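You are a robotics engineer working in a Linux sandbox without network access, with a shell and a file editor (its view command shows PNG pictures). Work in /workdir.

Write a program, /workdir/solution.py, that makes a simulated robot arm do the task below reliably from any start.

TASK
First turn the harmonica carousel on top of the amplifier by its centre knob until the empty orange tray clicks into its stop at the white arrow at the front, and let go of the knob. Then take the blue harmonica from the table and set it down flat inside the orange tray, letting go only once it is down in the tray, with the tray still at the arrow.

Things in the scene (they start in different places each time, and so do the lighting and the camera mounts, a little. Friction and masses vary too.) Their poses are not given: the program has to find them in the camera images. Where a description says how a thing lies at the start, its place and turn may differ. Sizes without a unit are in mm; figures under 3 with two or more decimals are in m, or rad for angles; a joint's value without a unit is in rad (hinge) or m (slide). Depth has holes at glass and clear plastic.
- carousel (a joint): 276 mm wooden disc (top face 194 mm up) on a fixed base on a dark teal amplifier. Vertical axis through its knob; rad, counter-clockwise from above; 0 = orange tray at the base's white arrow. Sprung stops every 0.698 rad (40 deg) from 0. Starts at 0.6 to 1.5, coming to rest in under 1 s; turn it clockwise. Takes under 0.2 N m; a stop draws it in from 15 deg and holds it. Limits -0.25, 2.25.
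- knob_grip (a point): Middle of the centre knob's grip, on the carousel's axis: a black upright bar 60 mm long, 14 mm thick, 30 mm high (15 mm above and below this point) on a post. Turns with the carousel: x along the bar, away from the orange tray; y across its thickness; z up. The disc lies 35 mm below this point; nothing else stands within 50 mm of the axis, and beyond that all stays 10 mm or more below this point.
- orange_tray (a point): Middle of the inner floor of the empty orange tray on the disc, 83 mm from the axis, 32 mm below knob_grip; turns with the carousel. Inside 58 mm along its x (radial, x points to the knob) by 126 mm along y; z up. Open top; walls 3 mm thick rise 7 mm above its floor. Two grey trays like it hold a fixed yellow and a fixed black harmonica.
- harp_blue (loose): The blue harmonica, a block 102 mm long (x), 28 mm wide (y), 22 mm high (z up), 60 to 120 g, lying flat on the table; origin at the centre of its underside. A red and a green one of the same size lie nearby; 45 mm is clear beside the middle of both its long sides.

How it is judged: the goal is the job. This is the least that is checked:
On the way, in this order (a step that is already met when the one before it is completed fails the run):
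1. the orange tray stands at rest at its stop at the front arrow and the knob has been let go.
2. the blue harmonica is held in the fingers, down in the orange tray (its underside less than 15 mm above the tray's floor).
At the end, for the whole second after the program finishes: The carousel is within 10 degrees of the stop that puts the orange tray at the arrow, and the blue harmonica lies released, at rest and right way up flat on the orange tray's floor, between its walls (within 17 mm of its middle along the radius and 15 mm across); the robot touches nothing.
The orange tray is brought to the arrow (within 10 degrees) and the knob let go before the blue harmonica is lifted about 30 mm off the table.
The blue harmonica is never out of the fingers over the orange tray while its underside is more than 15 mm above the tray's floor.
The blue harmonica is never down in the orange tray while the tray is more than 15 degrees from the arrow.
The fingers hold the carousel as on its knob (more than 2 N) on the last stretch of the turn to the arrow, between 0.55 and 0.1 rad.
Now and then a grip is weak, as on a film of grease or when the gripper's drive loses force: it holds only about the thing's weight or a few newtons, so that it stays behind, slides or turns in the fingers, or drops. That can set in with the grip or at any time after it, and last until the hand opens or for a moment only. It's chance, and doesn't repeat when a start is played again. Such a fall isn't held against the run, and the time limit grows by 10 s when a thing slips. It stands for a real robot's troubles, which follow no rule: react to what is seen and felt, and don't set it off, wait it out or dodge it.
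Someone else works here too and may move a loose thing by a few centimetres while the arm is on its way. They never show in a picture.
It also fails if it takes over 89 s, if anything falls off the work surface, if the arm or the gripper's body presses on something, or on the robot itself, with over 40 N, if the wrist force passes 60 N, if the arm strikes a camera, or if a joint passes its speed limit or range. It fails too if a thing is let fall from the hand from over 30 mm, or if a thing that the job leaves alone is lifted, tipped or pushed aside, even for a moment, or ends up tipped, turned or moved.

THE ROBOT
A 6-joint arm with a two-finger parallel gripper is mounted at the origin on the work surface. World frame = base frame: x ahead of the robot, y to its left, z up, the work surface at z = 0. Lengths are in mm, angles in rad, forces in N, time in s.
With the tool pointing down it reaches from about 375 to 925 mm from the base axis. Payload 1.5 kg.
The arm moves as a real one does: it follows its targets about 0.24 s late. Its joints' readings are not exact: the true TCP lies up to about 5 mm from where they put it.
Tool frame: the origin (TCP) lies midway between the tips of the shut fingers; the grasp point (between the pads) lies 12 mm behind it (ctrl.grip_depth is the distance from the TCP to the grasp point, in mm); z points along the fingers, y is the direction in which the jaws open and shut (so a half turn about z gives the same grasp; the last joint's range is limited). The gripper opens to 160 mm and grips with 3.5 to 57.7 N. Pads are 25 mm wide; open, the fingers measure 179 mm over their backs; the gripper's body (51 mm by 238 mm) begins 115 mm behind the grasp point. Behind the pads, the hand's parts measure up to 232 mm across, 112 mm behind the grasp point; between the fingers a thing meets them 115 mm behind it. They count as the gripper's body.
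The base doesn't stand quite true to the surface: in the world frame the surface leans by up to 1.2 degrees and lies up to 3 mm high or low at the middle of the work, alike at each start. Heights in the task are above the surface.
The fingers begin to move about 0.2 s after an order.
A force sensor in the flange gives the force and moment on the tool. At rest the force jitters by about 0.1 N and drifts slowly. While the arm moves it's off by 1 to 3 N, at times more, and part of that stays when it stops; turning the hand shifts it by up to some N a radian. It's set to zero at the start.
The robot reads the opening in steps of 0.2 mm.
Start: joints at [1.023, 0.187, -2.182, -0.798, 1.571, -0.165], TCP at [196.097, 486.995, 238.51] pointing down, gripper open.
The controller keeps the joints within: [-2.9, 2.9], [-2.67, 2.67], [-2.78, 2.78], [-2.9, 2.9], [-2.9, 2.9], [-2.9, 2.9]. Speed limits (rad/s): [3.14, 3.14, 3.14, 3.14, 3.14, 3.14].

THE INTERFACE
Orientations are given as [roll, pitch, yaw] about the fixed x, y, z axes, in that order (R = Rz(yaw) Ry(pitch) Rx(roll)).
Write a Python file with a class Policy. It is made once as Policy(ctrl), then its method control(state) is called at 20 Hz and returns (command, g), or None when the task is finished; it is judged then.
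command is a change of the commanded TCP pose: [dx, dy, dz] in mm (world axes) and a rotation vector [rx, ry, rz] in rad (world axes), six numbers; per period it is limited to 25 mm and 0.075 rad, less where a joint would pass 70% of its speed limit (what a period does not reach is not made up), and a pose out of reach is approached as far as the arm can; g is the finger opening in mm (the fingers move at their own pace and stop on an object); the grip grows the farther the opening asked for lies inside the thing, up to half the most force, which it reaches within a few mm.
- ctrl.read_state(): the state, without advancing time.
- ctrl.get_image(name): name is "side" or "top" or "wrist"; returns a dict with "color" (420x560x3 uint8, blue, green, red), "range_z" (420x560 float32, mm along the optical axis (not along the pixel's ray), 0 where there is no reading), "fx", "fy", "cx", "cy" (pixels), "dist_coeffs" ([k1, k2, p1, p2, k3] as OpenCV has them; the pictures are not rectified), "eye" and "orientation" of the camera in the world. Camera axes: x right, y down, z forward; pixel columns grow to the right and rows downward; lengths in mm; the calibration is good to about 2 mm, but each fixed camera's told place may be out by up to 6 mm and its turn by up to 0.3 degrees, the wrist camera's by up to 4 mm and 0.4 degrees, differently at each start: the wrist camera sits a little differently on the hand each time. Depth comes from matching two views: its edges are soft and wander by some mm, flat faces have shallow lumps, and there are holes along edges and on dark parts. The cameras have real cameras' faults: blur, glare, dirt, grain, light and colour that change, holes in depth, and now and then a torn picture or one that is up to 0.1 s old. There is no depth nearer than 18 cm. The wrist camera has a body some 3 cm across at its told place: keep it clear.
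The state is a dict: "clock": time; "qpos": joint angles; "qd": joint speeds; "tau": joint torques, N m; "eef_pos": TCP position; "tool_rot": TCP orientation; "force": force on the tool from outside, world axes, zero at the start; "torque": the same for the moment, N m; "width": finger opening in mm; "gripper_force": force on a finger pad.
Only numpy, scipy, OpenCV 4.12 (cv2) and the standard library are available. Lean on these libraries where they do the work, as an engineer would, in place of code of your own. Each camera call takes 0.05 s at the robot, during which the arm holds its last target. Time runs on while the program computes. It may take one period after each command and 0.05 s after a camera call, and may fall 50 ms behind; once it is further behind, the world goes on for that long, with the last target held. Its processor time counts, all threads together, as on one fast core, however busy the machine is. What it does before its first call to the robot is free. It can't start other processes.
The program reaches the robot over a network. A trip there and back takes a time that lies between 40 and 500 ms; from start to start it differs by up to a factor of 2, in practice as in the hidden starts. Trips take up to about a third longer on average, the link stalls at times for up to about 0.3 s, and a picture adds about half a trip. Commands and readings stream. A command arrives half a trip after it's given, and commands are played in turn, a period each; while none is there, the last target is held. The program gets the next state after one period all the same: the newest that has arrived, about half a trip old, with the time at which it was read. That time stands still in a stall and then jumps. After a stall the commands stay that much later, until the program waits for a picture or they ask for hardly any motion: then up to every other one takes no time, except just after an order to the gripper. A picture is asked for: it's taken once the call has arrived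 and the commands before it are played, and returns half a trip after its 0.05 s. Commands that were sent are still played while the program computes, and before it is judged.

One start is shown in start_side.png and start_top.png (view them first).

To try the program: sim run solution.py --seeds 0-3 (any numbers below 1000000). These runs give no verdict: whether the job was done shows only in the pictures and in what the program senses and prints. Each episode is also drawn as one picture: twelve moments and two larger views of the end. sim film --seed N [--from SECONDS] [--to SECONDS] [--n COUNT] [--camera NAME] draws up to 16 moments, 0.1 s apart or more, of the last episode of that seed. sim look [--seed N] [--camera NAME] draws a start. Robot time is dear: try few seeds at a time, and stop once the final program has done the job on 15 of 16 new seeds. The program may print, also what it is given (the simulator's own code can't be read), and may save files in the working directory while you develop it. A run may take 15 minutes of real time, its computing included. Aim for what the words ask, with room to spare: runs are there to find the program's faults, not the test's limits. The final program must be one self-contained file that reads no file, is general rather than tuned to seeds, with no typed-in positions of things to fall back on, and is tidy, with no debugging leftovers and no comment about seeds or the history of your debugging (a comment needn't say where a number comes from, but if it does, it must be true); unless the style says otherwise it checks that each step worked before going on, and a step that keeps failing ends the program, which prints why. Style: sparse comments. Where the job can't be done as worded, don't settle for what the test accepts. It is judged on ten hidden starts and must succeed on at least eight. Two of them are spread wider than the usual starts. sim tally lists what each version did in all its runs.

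View /workdir/start_side.png

View /workdir/start_top.png

```bash
cd /workdir; ls -la; sim --help; sim run --help; sim look --help; sim film --help; python3 -V; nproc
```

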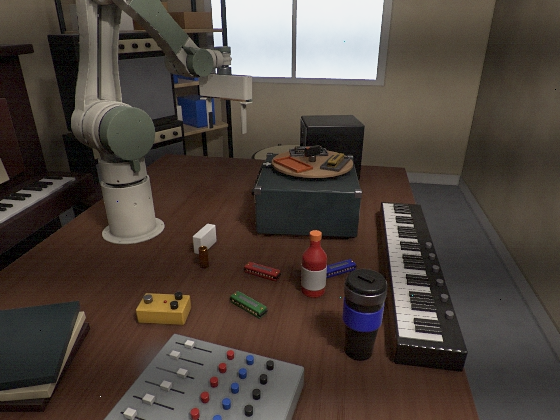

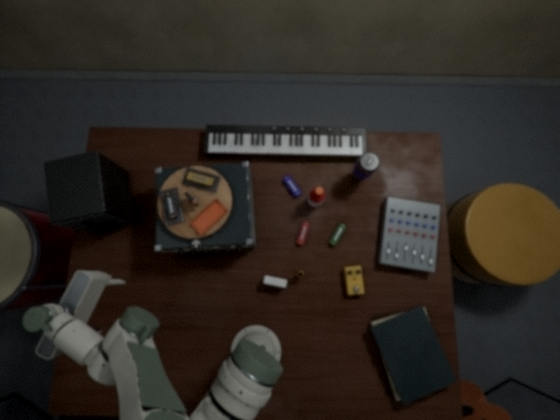

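```text
total 672
drwxr-xr-x  3 agent agent   4096 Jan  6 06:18 .
drwxr-xr-x 23 root  root    4096 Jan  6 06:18 ..
drwxr-xr-x  2 agent agent   4096 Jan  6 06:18 pics
-rw-r--r--  1 agent agent 376519 Jan  1  1970 start_side.png
-rw-r--r--  1 agent agent 296348 Jan  1  1970 start_top.png
usage: sim [-h] {run,look,film,tally} ...

positional arguments:
  {run,look,film,tally}

options:
  -h, --help            show this help message and exit
usage: sim run [-h] [--seeds SEEDS] [--film] program

positional arguments:
  program

options:
  -h, --help     show this help message and exit
  --seeds SEEDS
  --film
usage: sim look [-h] [--seed SEED] [--camera CAMERA]

options:
  -h, --help       show this help message and exit
  --seed SEED
  --camera CAMERA
usage: sim film [-h] [--seed SEED] [--from START] [--to STOP] [--n N]
                [--camera CAMERA]

options:
  -h, --help       show this help message and exit
  --seed SEED
  --from START
  --to STOP
  --n N
  --camera CAMERA
Python 3.13.15
4
```

```bash
cd /workdir; for s in 1 2 3 4 5 6; do sim look --seed $s --camera top; done; sim look --seed 1 --camera wrist; sim look --seed 1;  ls pics; sim tally
```

```bash
cd /workdir; mkdir -p d; cat > cap.py <<'E'
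import numpy as np, pickle, time, os
class Policy:
    def __init__(s, ctrl):
        s.c=ctrl
        print([a for a in dir(ctrl) if not a.startswith('_')], ctrl.grip_depth)
        st=ctrl.read_state(); print(st)
        o={}
        for n in ['top','side','wrist']:
            o[n]=ctrl.get_image(n); print(n,{k:v for k,v in o[n].items() if k not in('color','range_z')}, ctrl.read_state()['clock'])
        o['st']=st
        pickle.dump(o,open('/workdir/d/start%d.pk'%len([f for f in os.listdir('/workdir/d') if f.startswith('start')]),'wb'))
    def control(s,state):
        return None
E
sim run cap.py --seeds 0-1; ls d pics
```

```text
picture: /workdir/pics/look_1.png
picture: /workdir/pics/look_2.png
picture: /workdir/pics/look_3.png
picture: /workdir/pics/look_4.png
picture: /workdir/pics/look_5.png
picture: /workdir/pics/look_6.png
picture: /workdir/pics/look_7.png
picture: /workdir/pics/look_8.png
look_1.png
look_2.png
look_3.png
look_4.png
look_5.png
look_6.png
look_7.png
look_8.png
no runs yet
```

```text
seed 0: ran (2.05 s)
  peaks (forces smoothed over 0.04 s; joint_speed as a share of its limit): {'wrist_N': 0.14, 'joint_speed': 0.0}
  printed:
    ['MotionError', 'get_image', 'grip_depth', 'read_state'] 11.5
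    {'clock': 0.0, 'qpos': array([ 1.02265925,  0.18706679, -2.18962952, -0.79188337,  1.57069441,
           -0.1652036 ]), 'qd': array([ 0.00174104, -0.00052652, -0.00471227, -0.00123738, -0.0035408 ,
           -0.00026934]), 'tau': array([ 4.77783548e-01, -3.45406698e+01,  1.95495771e+01, -5.00134767e+00,
            2.98735811e-02,  2.68194455e-03]), 'eef_pos': array([193.16035229, 481.9892369 , 233.73519162]), 'tool_rot': array([-3.13938796,  0.01384252,  1.18787883]), 'force': array([0., 0., 0.]), 'torque': array([-4.26964389e-05, -6.00752536e-04,  3.63401457e-04]), 'gripper_force': 0.0, 'width': 160.024}
    top {'fx': 305.5733333333334, 'fy': 305.5733333333334, 'cx': 277.6333333333333, 'cy': 214.47, 'dist_coeffs': array([0., 0., 0., 0., 0.]), 'eye': array([ 291.65059842,  -69.74635268, 1269.86248601]), 'orientation': array([-2.94487799, -0.01076423, -1.5781741 ])} 0.1833
    side {'fx': 405.2241666666667, 'fy': 405.0491666666667, 'cx': 279.6808333333333, 'cy': 214.36499999999998, 'dist_coeffs': array([-7.390e-03, -5.318e-02, -5.800e-04,  2.000e-05,  3.621e-02]), 'eye': array([  670.81283196, -1100.00683926,   636.84667895]), 'orientation': array([-2.0114084 , -0.0208688 ,  0.15990646])} 0.4333
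    wrist {'fx': 344.28625, 'fy': 343.76125, 'cx': 277.84625, 'cy': 206.6825, 'dist_coeffs': array([-0.05395,  0.05936, -0.00029,  0.0005 , -0.01968]), 'eye': array([236.71521132, 551.28940367, 430.57318141]), 'orientation': array([ 2.88084284e+00,  1.84388784e-03, -3.83314524e-01])} 0.6833
seed 1: ran (2.2 s)
  peaks (forces smoothed over 0.04 s; joint_speed as a share of its limit): {'wrist_N': 0.14, 'joint_speed': 0.0}
  printed:
    ['MotionError', 'get_image', 'grip_depth', 'read_state'] 11.5
    {'clock': 0.0, 'qpos': array([ 1.02266171,  0.18706904, -2.18963294, -0.79188581,  1.57069511,
           -0.16519711]), 'qd': array([-0.00092003,  0.00134935, -0.00414471,  0.00020402,  0.00386413,
            0.00308833]), 'tau': array([ 4.79316861e-01, -3.45499417e+01,  1.95530767e+01, -5.00029761e+00,
            3.76870050e-02,  6.43814305e-03]), 'eef_pos': array([193.15830968, 481.9886706 , 233.73304875]), 'tool_rot': array([-3.13938683,  0.01384561,  1.18787479]), 'force': array([0., 0., 0.]), 'torque': array([0.00696306, 0.00464177, 0.00262376]), 'gripper_force': 0.0, 'width': 160.024}
    top {'fx': 305.5733333333334, 'fy': 305.5733333333334, 'cx': 277.6333333333333, 'cy': 214.47, 'dist_coeffs': array([0., 0., 0., 0., 0.]), 'eye': array([ 273.87238849,  -58.98287853, 1290.59460424]), 'orientation': array([-2.93649089, -0.00427419, -1.59061864])} 0.2167
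    side {'fx': 405.2241666666667, 'fy': 405.0491666666667, 'cx': 279.6808333333333, 'cy': 214.36499999999998, 'dist_coeffs': array([-7.390e-03, -5.318e-02, -5.800e-04,  2.000e-05,  3.621e-02]), 'eye': array([  670.19261693, -1085.54682309,   651.12664127]), 'orientation': array([-2.02615463,  0.01375798,  0.14465802])} 0.5167
    wrist {'fx': 344.28625, 'fy': 343.76125, 'cx': 277.84625, 'cy': 206.6825, 'dist_coeffs': array([-0.05395,  0.05936, -0.00029,  0.0005 , -0.01968]), 'eye': array([236.71282453, 551.29091954, 430.57666399]), 'orientation': array([ 2.88084347e+00,  1.84241135e-03, -3.83315492e-01])} 0.8167
2 run
d:
start0.pk
start1.pk

pics:
look_1.png
look_2.png
look_3.png
look_4.png
look_5.png
look_6.png
look_7.png
look_8.png
```

```bash
cd /workdir; python3 -c "
import cv2,numpy as np
ims=[cv2.imread(f'pics/look_{i}.png') for i in range(1,9)]
print([i.shape for i in ims])
ims=[cv2.resize(i,(560,420)) for i in ims]+[np.zeros((420,560,3),np.uint8)]
cv2.imwrite('m.png',np.vstack([np.hstack(ims[i:i+3]) for i in (0,3,6)]))"
```

View /workdir/m.png

```text
[(420, 560, 3), (420, 560, 3), (420, 560, 3), (420, 560, 3), (420, 560, 3), (420, 560, 3), (420, 560, 3), (420, 560, 3)]
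```

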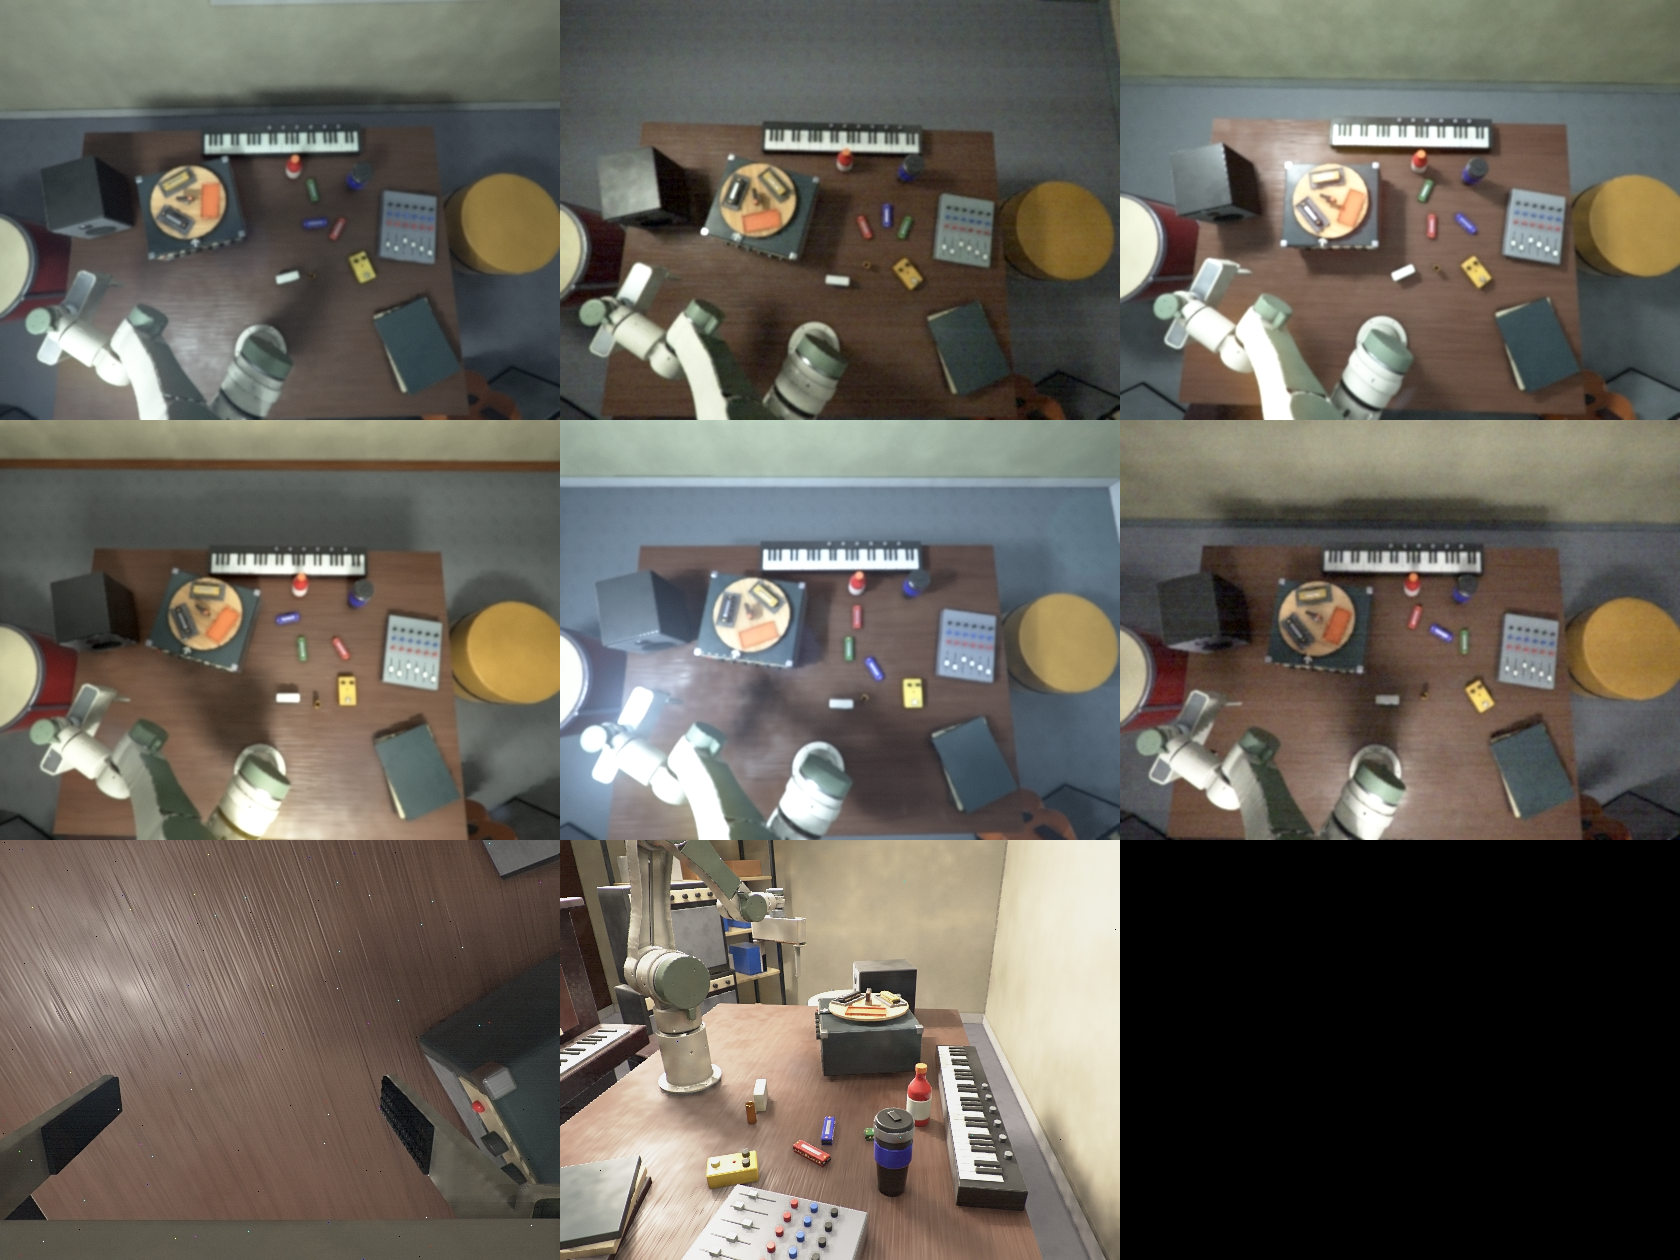

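```bash
cd /workdir; cat > lib.py <<'E'
import numpy as np, cv2, pickle
from scipy.spatial.transform import Rotation as Rot
def rays(im):
    h,w=im['range_z'].shape
    K=np.array([[im['fx'],0,im['cx']],[0,im['fy'],im['cy']],[0,0,1]])
    uv=np.stack(np.meshgrid(np.arange(w),np.arange(h)),-1).reshape(-1,1,2).astype(np.float32)
    n=cv2.undistortPoints(uv,K,np.asarray(im['dist_coeffs'])).reshape(h,w,2)
    return np.dstack([n,np.ones((h,w))])@Rot.from_euler('xyz',im['orientation']).as_matrix().T
def cloud(im):
    P=rays(im)*im['range_z'][...,None]+im['eye']; P[im['range_z']<=0]=np.nan
    return P
def zvis(P,lo,hi):
    z=P[...,2]; v=cv2.applyColorMap(np.clip(np.nan_to_num((z-lo)/(hi-lo))*255,0,255).astype(np.uint8),cv2.COLORMAP_TURBO); v[np.isnan(z)]=0
    return v
E
python3 -c "
from lib import *
rows=[]
for i in (0,1):
    o=pickle.load(open(f'd/start{i}.pk','rb'))
    rows.append(np.hstack([zvis(cloud(o[n]),-20,280) for n in ('top','side','wrist')]))
    P=cloud(o['top']); print(P[202,193],P[187,291],P[197,316],P[165,368],P[195,80])
cv2.imwrite('m.png',np.vstack(rows))"
```

View /workdir/m.png

```text
[550.46199129 238.66051635 210.91370932] [ 664.1543033  -130.97856877    0.90112466] [ 610.72993133 -235.67101372   23.40372404] [ 698.75667587 -425.09574802  163.47038369] [578.12809639 636.59415933 233.06347072]
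[553.22682304 221.91191795 194.9740883 ] [ 6.65333754e+02 -1.43899419e+02 -2.93975433e-01] [ 619.02794762 -249.88010777    4.64959492] [ 763.52779496 -483.40854219    1.74144986] [571.62835941 606.55660494 230.25593985]
```

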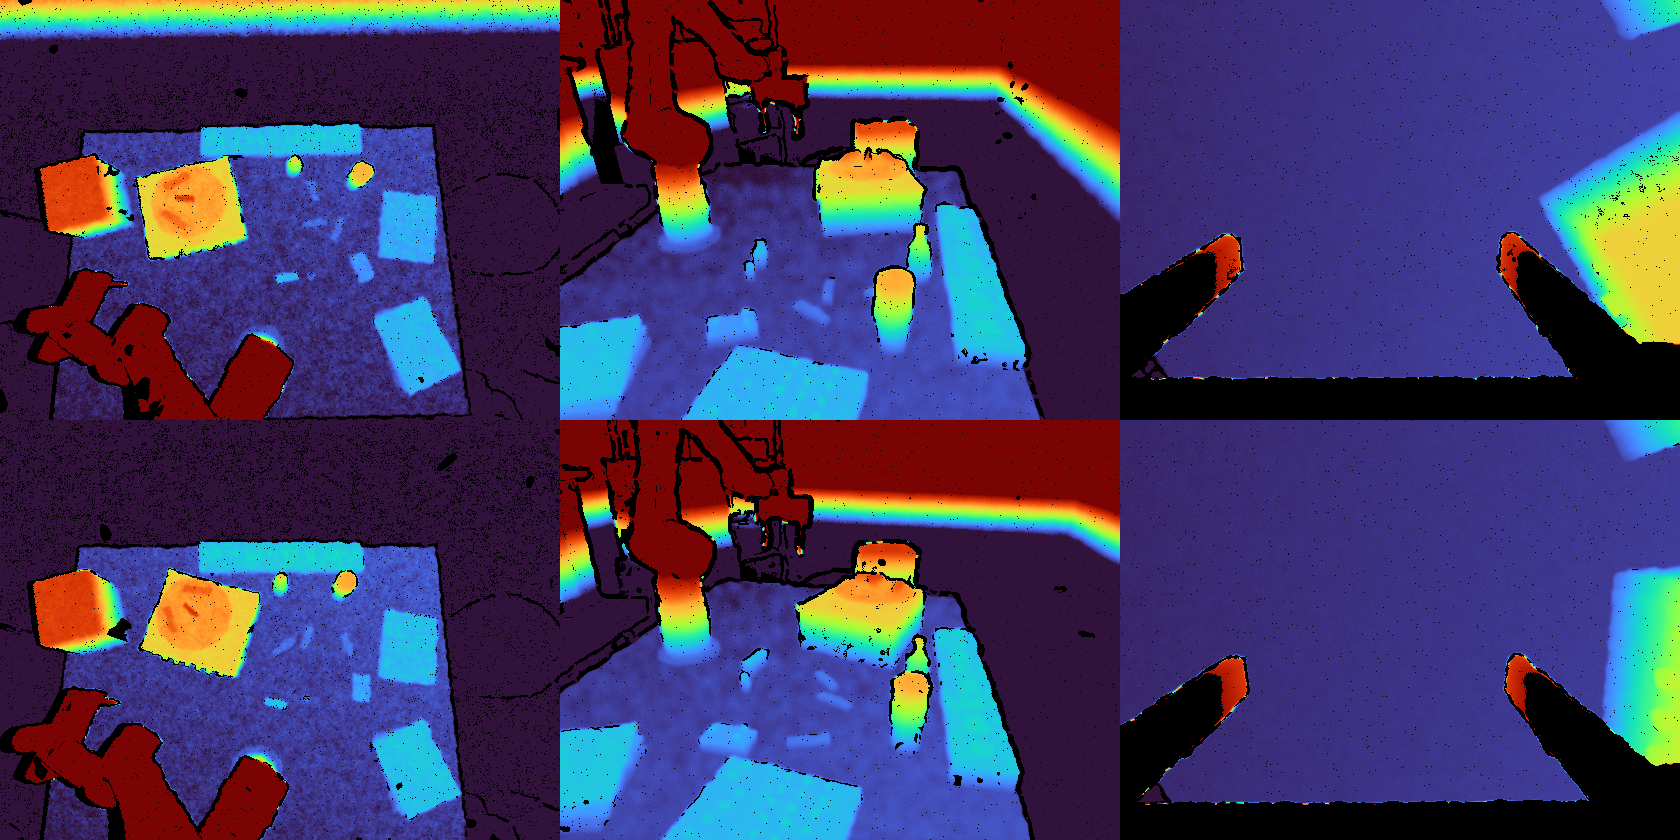

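```bash
cd /workdir; cat > ex1.py <<'E'
import numpy as np, pickle, cv2, os
from scipy.spatial.transform import Rotation as Rot
def rays(im):
    h,w=im['range_z'].shape
    K=np.array([[im['fx'],0,im['cx']],[0,im['fy'],im['cy']],[0,0,1]])
    uv=np.stack(np.meshgrid(np.arange(w),np.arange(h)),-1).reshape(-1,1,2).astype(np.float32)
    n=cv2.undistortPoints(uv,K,np.asarray(im['dist_coeffs'])).reshape(h,w,2)
    return np.dstack([n,np.ones((h,w))])@Rot.from_euler('xyz',im['orientation']).as_matrix().T
def cloud(im):
    P=rays(im)*im['range_z'][...,None]+im['eye']; P[im['range_z']<=0]=np.nan
    return P
def down(y): return Rot.from_euler('xyz',[np.pi,0,y])
class Policy:
    def __init__(s, ctrl):
        s.c=ctrl; s.st=ctrl.read_state(); s.p=s.st['eef_pos'].copy(); s.R=Rot.from_euler('xyz',s.st['tool_rot']); s.g=160
        s.log=[]; s.ims=[]; s.gen=s.run()
    def control(s,state):
        s.st=state; c=next(s.gen,None)
        s.log.append((state,s.p.copy(),s.R.as_euler('xyz'),s.g))
        if c is None:
            pickle.dump((s.log,s.ims),open('/workdir/d/ex_%d.pk'%int(s.ims[0][1]['eye'][0]*100),'wb')); return None
        return c,s.g
    def img(s,n):
        im=s.c.get_image(n); s.ims.append((n,im,s.c.read_state())); return im
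    def move(s,p,R,T):
        n=int(T*20); dp=np.array(p)-s.p; dr=(R*s.R.inv()).as_rotvec()
        t=np.linspace(0,1,n+1); u=np.diff(3*t**2-2*t**3)
        for a in u:
            s.p=s.p+a*dp; s.R=Rot.from_rotvec(a*dr)*s.R
            yield np.r_[a*dp,a*dr]
    def wait(s,T):
        for _ in range(int(T*20)): yield np.zeros(6)
    def run(s):
        im=s.img('top'); s.img('side'); s.img('wrist'); P=cloud(im)
        hsv=cv2.cvtColor(im['color'],cv2.COLOR_BGR2HSV)
        m=(P[...,2]>180)&(P[...,2]<215)&(P[...,0]>380)&(P[...,1]<430)&(P[...,1]>0)&(P[...,0]<800)
        c=np.median(P[m],0)
        yield from s.move(s.p+[0,0,90],s.R,0.7)
        yield from s.move([c[0]-20,c[1],310],down(0.3),1.6); yield from s.wait(1.2)
        s.img('wrist')
        yield from s.move([c[0],c[1],270],down(1.0),1.0); yield from s.wait(1.0)
        s.img('wrist'); s.g=40; yield from s.wait(1.8); s.img('wrist'); s.img('side'); s.g=0; yield from s.wait(1.0); s.img('wrist'); s.g=70
        yield from s.move([c[0],c[1],300],down(1.0),0.4)
        yield from s.move([560,-200,260],down(0),1.8); yield from s.wait(1.0)
        s.img('wrist'); s.img('top'); s.img('side')
E
sim run ex1.py --seeds 2-4; ls d
```

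```text
seed 2: ran (15.98 s, 0.07 s of it while the program computed)
  peaks (forces smoothed over 0.04 s; joint_speed as a share of its limit): {'wrist_N': 1.34, 'joint_speed': 0.32}
seed 3: ran (15.74 s)
  peaks (forces smoothed over 0.04 s; joint_speed as a share of its limit): {'wrist_N': 1.33, 'joint_speed': 0.32}
seed 4: ran (16.7 s)
  peaks (forces smoothed over 0.04 s; joint_speed as a share of its limit): {'wrist_N': 1.36, 'joint_speed': 0.32}
seed 2 drawn, picture: /workdir/pics/film_5_2.png
seed 3 drawn, picture: /workdir/pics/film_5_3.png
seed 4 drawn, picture: /workdir/pics/film_5_4.png
3 run
ex_27488.pk
ex_28523.pk
ex_29824.pk
start0.pk
start1.pk
```

```bash
cd /workdir; python3 -c "
from lib import *
import glob
np.set_printoptions(precision=3,suppress=True,linewidth=200)
rows=[]
for f in sorted(glob.glob('d/ex_*')):
    log,ims=pickle.load(open(f,'rb'))
    w=[i for n,i,s in ims if n=='wrist']
    rows.append(np.hstack([w[k]['color'] for k in (1,3,5)]))
    for n,i,s in ims:
        if n=='wrist':
            R=Rot.from_euler('xyz',s['tool_rot']); print(s['clock'],s['width'],R.inv().apply(i['eye']-s['eef_pos']),(R.inv()*Rot.from_euler('xyz',i['orientation'])).as_euler('xyz'))
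cv2.imwrite('m.png',np.vstack(rows))
for s,p,r,g in log[::3]: print('%.2f'%s['clock'],p,s['eef_pos']-p,(Rot.from_euler('xyz',s['tool_rot'])*Rot.from_euler('xyz',r).inv()).as_rotvec(),s['force'],g,round(s['width'],1),round(s['gripper_force'],1))
"
```

View /workdir/m.png

```text
0.95 160.024 [  77.855   14.078 -197.916] [-0.247  0.     1.571]
4.8333 160.024 [  77.849   14.073 -197.911] [-0.247  0.     1.571]
7.1833 160.024 [  77.858   14.081 -197.933] [-0.247  0.     1.571]
9.3417 40.006 [  77.856   14.08  -197.914] [-0.247  0.     1.571]
11.0583 0.482 [  77.855   14.081 -197.912] [-0.247  0.     1.571]
14.6083 69.89000000000001 [  77.861   14.035 -197.918] [-0.247  0.     1.571]
0.775 160.024 [  77.848   14.073 -197.917] [-0.247  0.     1.571]
4.5583 160.024 [  77.842   14.066 -197.911] [-0.247  0.     1.571]
6.8417 160.024 [  77.851   14.077 -197.939] [-0.247  0.     1.571]
8.9333 40.006 [  77.849   14.073 -197.913] [-0.247  0.     1.571]
10.4917 0.482 [  77.848   14.075 -197.916] [-0.247  0.     1.571]
13.975 69.89000000000001 [  77.853   14.031 -197.921] [-0.247  0.     1.571]
0.7167 160.024 [  77.853   14.081 -197.914] [-0.247  0.     1.571]
4.4833 160.024 [  77.846   14.071 -197.908] [-0.247  0.     1.571]
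6.75 160.024 [  77.857   14.082 -197.931] [-0.247  0.     1.571]
8.85 40.006 [  77.853   14.079 -197.911] [-0.247  0.     1.571]
10.375 0.482 [  77.853   14.082 -197.911] [-0.247  0.     1.571]
13.85 69.89000000000001 [  77.857   14.039 -197.919] [-0.247  0.     1.571]
0.00 [193.157 481.989 235.044] [ 0.     0.    -1.312] [ 0.  0. -0.] [0. 0. 0.] 160 160.0 0.0
0.87 [193.157 481.989 251.575] [ -0.014  -0.009 -17.788] [ 0. -0.  0.] [-0.018 -0.023 -0.063] 160 160.0 0.0
1.02 [193.157 481.989 278.732] [ -0.034  -0.088 -44.823] [-0.  0. -0.] [-0.27  -0.026 -0.708] 160 160.0 0.0
1.16 [193.157 481.989 305.89 ] [  0.876   1.353 -65.09 ] [ 0.002 -0.001 -0.   ] [ 0.137 -0.205 -2.128] 160 160.0 0.0
1.32 [193.157 481.989 322.421] [  1.825   2.995 -61.218] [ 0.006 -0.004 -0.   ] [-0.348 -0.086 -1.078] 160 160.0 0.0
1.47 [196.749 478.704 323.578] [ -1.375   6.965 -36.694] [ 0.008 -0.005  0.01 ] [ 0.196 -0.269 -0.77 ] 160 160.0 0.0
1.62 [214.147 462.797 322.831] [-18.375  23.567 -11.794] [ 0.011 -0.007  0.058] [-0.29  -0.182  0.429] 160 160.0 0.0
1.77 [243.142 436.286 321.587] [-47.047  49.596   1.977] [ 0.011 -0.006  0.138] [-0.762  0.037  0.694] 160 160.0 0.0
1.92 [280.573 402.063 319.98 ] [-76.115  76.475   6.13 ] [ 0.008 -0.005  0.218] [-0.894  0.323 -0.871] 160 160.0 0.0
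2.07 [323.275 363.02  318.147] [-98.875  97.655   8.026] [ 0.006 -0.004  0.282] [-1.845  0.168  0.04 ] 160 160.0 0.0
2.22 [368.086 322.048 316.223] [-113.795  111.617    8.877] [ 0.005 -0.003  0.324] [-0.702  0.44   0.015] 160 160.0 0.0
2.36 [411.843 282.041 314.345] [-122.014  119.938    9.545] [ 0.004 -0.004  0.348] [ 0.084  0.357 -0.95 ] 160 160.0 0.0
2.51 [451.383 245.889 312.648] [-119.377  118.174    9.584] [ 0.003 -0.006  0.341] [-0.622 -0.718 -0.752] 160 160.0 0.0
2.67 [483.541 216.486 311.267] [-105.848  105.311    9.02 ] [ 0.002 -0.007  0.302] [ 0.654  0.032 -2.754] 160 160.0 0.0
2.82 [505.156 196.724 310.339] [-85.569  86.346   7.822] [ 0.001 -0.007  0.244] [ 0.538 -0.585 -0.425] 160 160.0 0.0
2.97 [513.064 189.493 310.   ] [-56.152  58.78    6.332] [ 0.    -0.008  0.161] [ 1.043 -1.691 -1.404] 160 160.0 0.0
3.12 [513.064 189.493 310.   ] [-26.709  30.847   4.69 ] [-0.    -0.008  0.079] [ 0.125 -1.156 -0.478] 160 160.0 0.0
3.27 [513.064 189.493 310.   ] [-8.036 13.128  3.696] [-0.    -0.009  0.027] [ 1.165 -1.773 -0.717] 160 160.0 0.0
3.42 [513.064 189.493 310.   ] [-0.639  7.424  4.256] [ 0.001 -0.012  0.008] [ 0.221 -1.174 -0.514] 160 160.0 0.0
3.57 [513.064 189.493 310.   ] [1.411 6.228 4.722] [ 0.002 -0.013  0.004] [ 0.021 -1.057 -0.183] 160 160.0 0.0
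3.72 [513.064 189.493 310.   ] [2.206 5.743 4.831] [ 0.002 -0.014  0.002] [-0.386 -0.995 -0.513] 160 160.0 0.0
3.87 [513.064 189.493 310.   ] [2.589 5.39  4.794] [ 0.002 -0.014  0.001] [-0.564 -0.68  -0.417] 160 160.0 0.0
4.01 [513.064 189.493 310.   ] [2.782 5.181 4.777] [ 0.002 -0.014  0.001] [-0.074 -0.982 -0.332] 160 160.0 0.0
4.17 [513.064 189.493 310.   ] [2.877 5.068 4.766] [ 0.002 -0.014  0.   ] [-0.211 -0.698 -0.297] 160 160.0 0.0
4.58 [514.279 189.493 307.57 ] [1.721 5.017 7.207] [ 0.002 -0.014 -0.042] [-0.211 -0.387 -0.56 ] 160 160.0 0.0
4.73 [517.384 189.493 301.36 ] [-1.377  5.02  13.417] [ 0.003 -0.014 -0.151] [-0.542 -0.759 -0.352] 160 160.0 0.0
4.88 [521.569 189.493 292.99 ] [-4.795  5.086 21.53 ] [ 0.004 -0.015 -0.282] [-0.449 -0.831 -0.127] 160 160.0 0.0
5.03 [526.024 189.493 284.08 ] [-6.784  5.239 27.754] [ 0.007 -0.016 -0.376] [ 0.513 -0.904 -0.681] 160 160.0 0.0
5.18 [529.939 189.493 276.25 ] [-7.674  5.201 28.973] [ 0.008 -0.014 -0.403] [-0.06  -1.051 -0.396] 160 160.0 0.0
5.33 [532.504 189.493 271.12 ] [-6.222  5.158 25.831] [ 0.009 -0.013 -0.353] [ 0.477 -0.495 -0.259] 160 160.0 0.0
5.48 [533.064 189.493 270.   ] [-2.683  5.099 18.355] [ 0.009 -0.012 -0.229] [-0.051 -0.889 -0.195] 160 160.0 0.0
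5.63 [533.064 189.493 270.   ] [ 0.73   5.033 11.075] [ 0.01  -0.01  -0.109] [ 0.31  -0.825 -0.432] 160 160.0 0.0
5.78 [533.064 189.493 270.   ] [2.71  4.982 6.721] [ 0.01  -0.009 -0.038] [ 0.413 -0.77  -0.599] 160 160.0 0.0
5.93 [533.064 189.493 270.   ] [3.276 5.053 5.544] [ 0.01  -0.01  -0.011] [ 0.16   0.06  -0.547] 160 160.0 0.0
6.08 [533.064 189.493 270.   ] [3.181 5.071 5.276] [ 0.011 -0.01  -0.003] [-0.311 -0.105 -0.734] 160 160.0 0.0
6.23 [533.064 189.493 270.   ] [3.071 5.052 5.072] [ 0.011 -0.01  -0.001] [-0.222 -0.238 -0.163] 160 160.0 0.0
6.38 [533.064 189.493 270.   ] [3.006 5.03  4.919] [ 0.01 -0.01 -0.  ] [ 0.204 -0.19  -0.058] 160 160.0 0.0
6.79 [533.064 189.493 270.   ] [2.951 5.009 4.793] [ 0.01  -0.009  0.   ] [0.072 0.242 0.177] 40 160.0 0.0
6.94 [533.064 189.493 270.   ] [2.944 5.007 4.783] [ 0.01  -0.009  0.   ] [-0.197 -0.036 -0.085] 40 160.0 0.0
7.10 [533.064 189.493 270.   ] [2.943 5.01  4.78 ] [ 0.01  -0.009  0.   ] [-0.198  0.195  0.165] 40 159.8 0.0
7.25 [533.064 189.493 270.   ] [2.944 5.009 4.78 ] [ 0.01  -0.009  0.   ] [ 0.335 -0.095 -0.145] 40 136.4 0.0
7.32 [533.064 189.493 270.   ] [2.942 5.008 4.779] [ 0.01  -0.009  0.   ] [-0.095  0.181 -0.175] 40 123.2 0.0
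7.55 [533.064 189.493 270.   ] [2.94  5.007 4.775] [ 0.01  -0.009  0.   ] [ 0.081  0.1   -0.185] 40 75.7 0.0
7.69 [533.064 189.493 270.   ] [2.941 5.007 4.778] [ 0.01  -0.009  0.   ] [-0.245 -0.023 -0.22 ] 40 47.2 0.0
7.85 [533.064 189.493 270.   ] [2.941 5.008 4.777] [ 0.01  -0.009  0.   ] [ 0.193  0.06  -0.042] 40 40.2 0.0
8.00 [533.064 189.493 270.   ] [2.941 5.006 4.778] [ 0.01  -0.009  0.   ] [0.074 0.099 0.194] 40 40.0 0.0
8.15 [533.064 189.493 270.   ] [2.94  5.008 4.776] [ 0.01  -0.009  0.   ] [ 0.156 -0.099 -0.041] 40 40.0 0.0
8.30 [533.064 189.493 270.   ] [2.941 5.009 4.775] [ 0.01  -0.009  0.   ] [-0.004  0.037  0.158] 40 40.0 0.0
8.45 [533.064 189.493 270.   ] [2.943 5.006 4.777] [ 0.01  -0.009  0.   ] [-0.047  0.038 -0.116] 40 40.0 0.0
9.17 [533.064 189.493 270.   ] [2.94  5.007 4.777] [ 0.01  -0.009  0.   ] [ 0.06   0.024 -0.008] 0 40.0 0.0
9.32 [533.064 189.493 270.   ] [2.943 5.009 4.781] [ 0.01  -0.009  0.   ] [ 0.007 -0.223 -0.189] 0 40.0 0.0
9.47 [533.064 189.493 270.   ] [2.941 5.007 4.777] [ 0.01  -0.009  0.   ] [-0.134  0.016  0.127] 0 39.8 0.0
9.62 [533.064 189.493 270.   ] [2.941 5.008 4.776] [ 0.01  -0.009  0.   ] [ 0.012 -0.216  0.141] 0 16.4 0.0
9.77 [533.064 189.493 270.   ] [2.942 5.005 4.778] [ 0.01  -0.009  0.   ] [ 0.199 -0.025  0.422] 0 0.7 0.0
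9.91 [533.064 189.493 270.   ] [2.943 5.007 4.779] [ 0.01  -0.009  0.   ] [-0.007 -0.043  0.347] 0 0.5 0.0
10.07 [533.064 189.493 270.   ] [2.943 5.006 4.777] [ 0.01  -0.009  0.   ] [ 0.211  0.111 -0.016] 0 0.5 0.0
10.48 [533.064 189.493 279.492] [ 2.939  5.006 -4.719] [ 0.01  -0.009  0.   ] [-0.207 -0.143 -0.012] 70 0.5 0.0
10.63 [533.064 189.493 295.312] [  2.94    5.008 -20.536] [ 0.01  -0.009  0.   ] [-0.323  0.402  0.133] 70 0.5 0.0
10.78 [533.125 188.609 299.909] [  1.423   5.554 -24.561] [ 0.009 -0.004  0.002] [-0.438 -0.212 -1.817] 70 6.0 0.0
10.93 [533.988 176.136 298.628] [  1.995  18.361 -10.388] [ 0.01  -0.009  0.034] [ 0.261 -0.445 -0.322] 70 34.0 0.0
11.08 [535.723 151.042 296.051] [ 1.476 43.656  5.044] [ 0.011 -0.015  0.099] [ 0.509  0.432 -0.348] 70 63.6 0.0
11.23 [538.145 116.029 292.455] [-1.544 73.826 10.725] [ 0.01  -0.011  0.176] [-0.581  0.263 -0.518] 70 69.6 0.0
11.38 [541.065  73.804 288.119] [ -3.705 100.429  13.943] [ 0.009 -0.01   0.244] [-0.095  0.844 -0.243] 70 69.9 0.0
11.53 [544.297  27.071 283.32 ] [ -5.027 122.212  16.413] [ 0.008 -0.011  0.301] [-0.148  0.556 -0.179] 70 69.9 0.0
11.68 [547.653 -21.465 278.335] [ -5.466 133.509  17.819] [ 0.007 -0.012  0.33 ] [ 0.161  0.298 -0.835] 70 69.9 0.0
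11.83 [550.947 -69.1   273.443] [ -5.579 138.975  18.498] [ 0.005 -0.012  0.344] [ 0.345 -0.002 -1.292] 70 69.9 0.0
11.97 [ 553.992 -113.129  268.921] [ -5.224 139.397  19.526] [ 0.003 -0.015  0.345] [ 0.074 -0.144 -1.243] 70 69.9 0.0
12.12 [ 556.601 -150.846  265.048] [ -4.846 129.484  18.187] [ 0.002 -0.014  0.32 ] [ 0.49  -0.451  0.215] 70 69.9 0.0
12.28 [ 558.586 -179.547  262.1  ] [ -4.249 109.368  15.268] [ 0.001 -0.012  0.267] [-0.357 -0.819  0.483] 70 69.9 0.0
12.43 [ 559.76  -196.527  260.357] [-2.815 86.078 12.846] [ 0.    -0.012  0.208] [ 0.433 -1.543 -0.993] 70 69.9 0.0
12.57 [ 560. -200.  260.] [-0.978 53.275  9.248] [-0.001 -0.012  0.124] [ 0.503 -1.346 -0.615] 70 69.9 0.0
12.73 [ 560. -200.  260.] [ 0.801 25.183  6.266] [-0.001 -0.012  0.052] [ 0.385 -1.57  -0.719] 70 69.9 0.0
12.88 [ 560. -200.  260.] [ 2.153 11.385  5.06 ] [-0.002 -0.013  0.017] [ 0.352 -1.619 -1.136] 70 69.9 0.0
13.03 [ 560. -200.  260.] [2.729 7.43  4.897] [-0.002 -0.014  0.006] [ 0.262 -1.273 -0.645] 70 69.9 0.0
13.18 [ 560. -200.  260.] [2.99  6.247 4.983] [-0.002 -0.014  0.003] [ 0.117 -1.183 -0.386] 70 69.9 0.0
13.33 [ 560. -200.  260.] [3.002 5.659 4.891] [-0.002 -0.014  0.001] [-0.302 -1.123 -0.699] 70 69.9 0.0
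13.48 [ 560. -200.  260.] [2.972 5.304 4.823] [-0.002 -0.014  0.001] [ 0.35  -1.269 -0.305] 70 69.9 0.0
```

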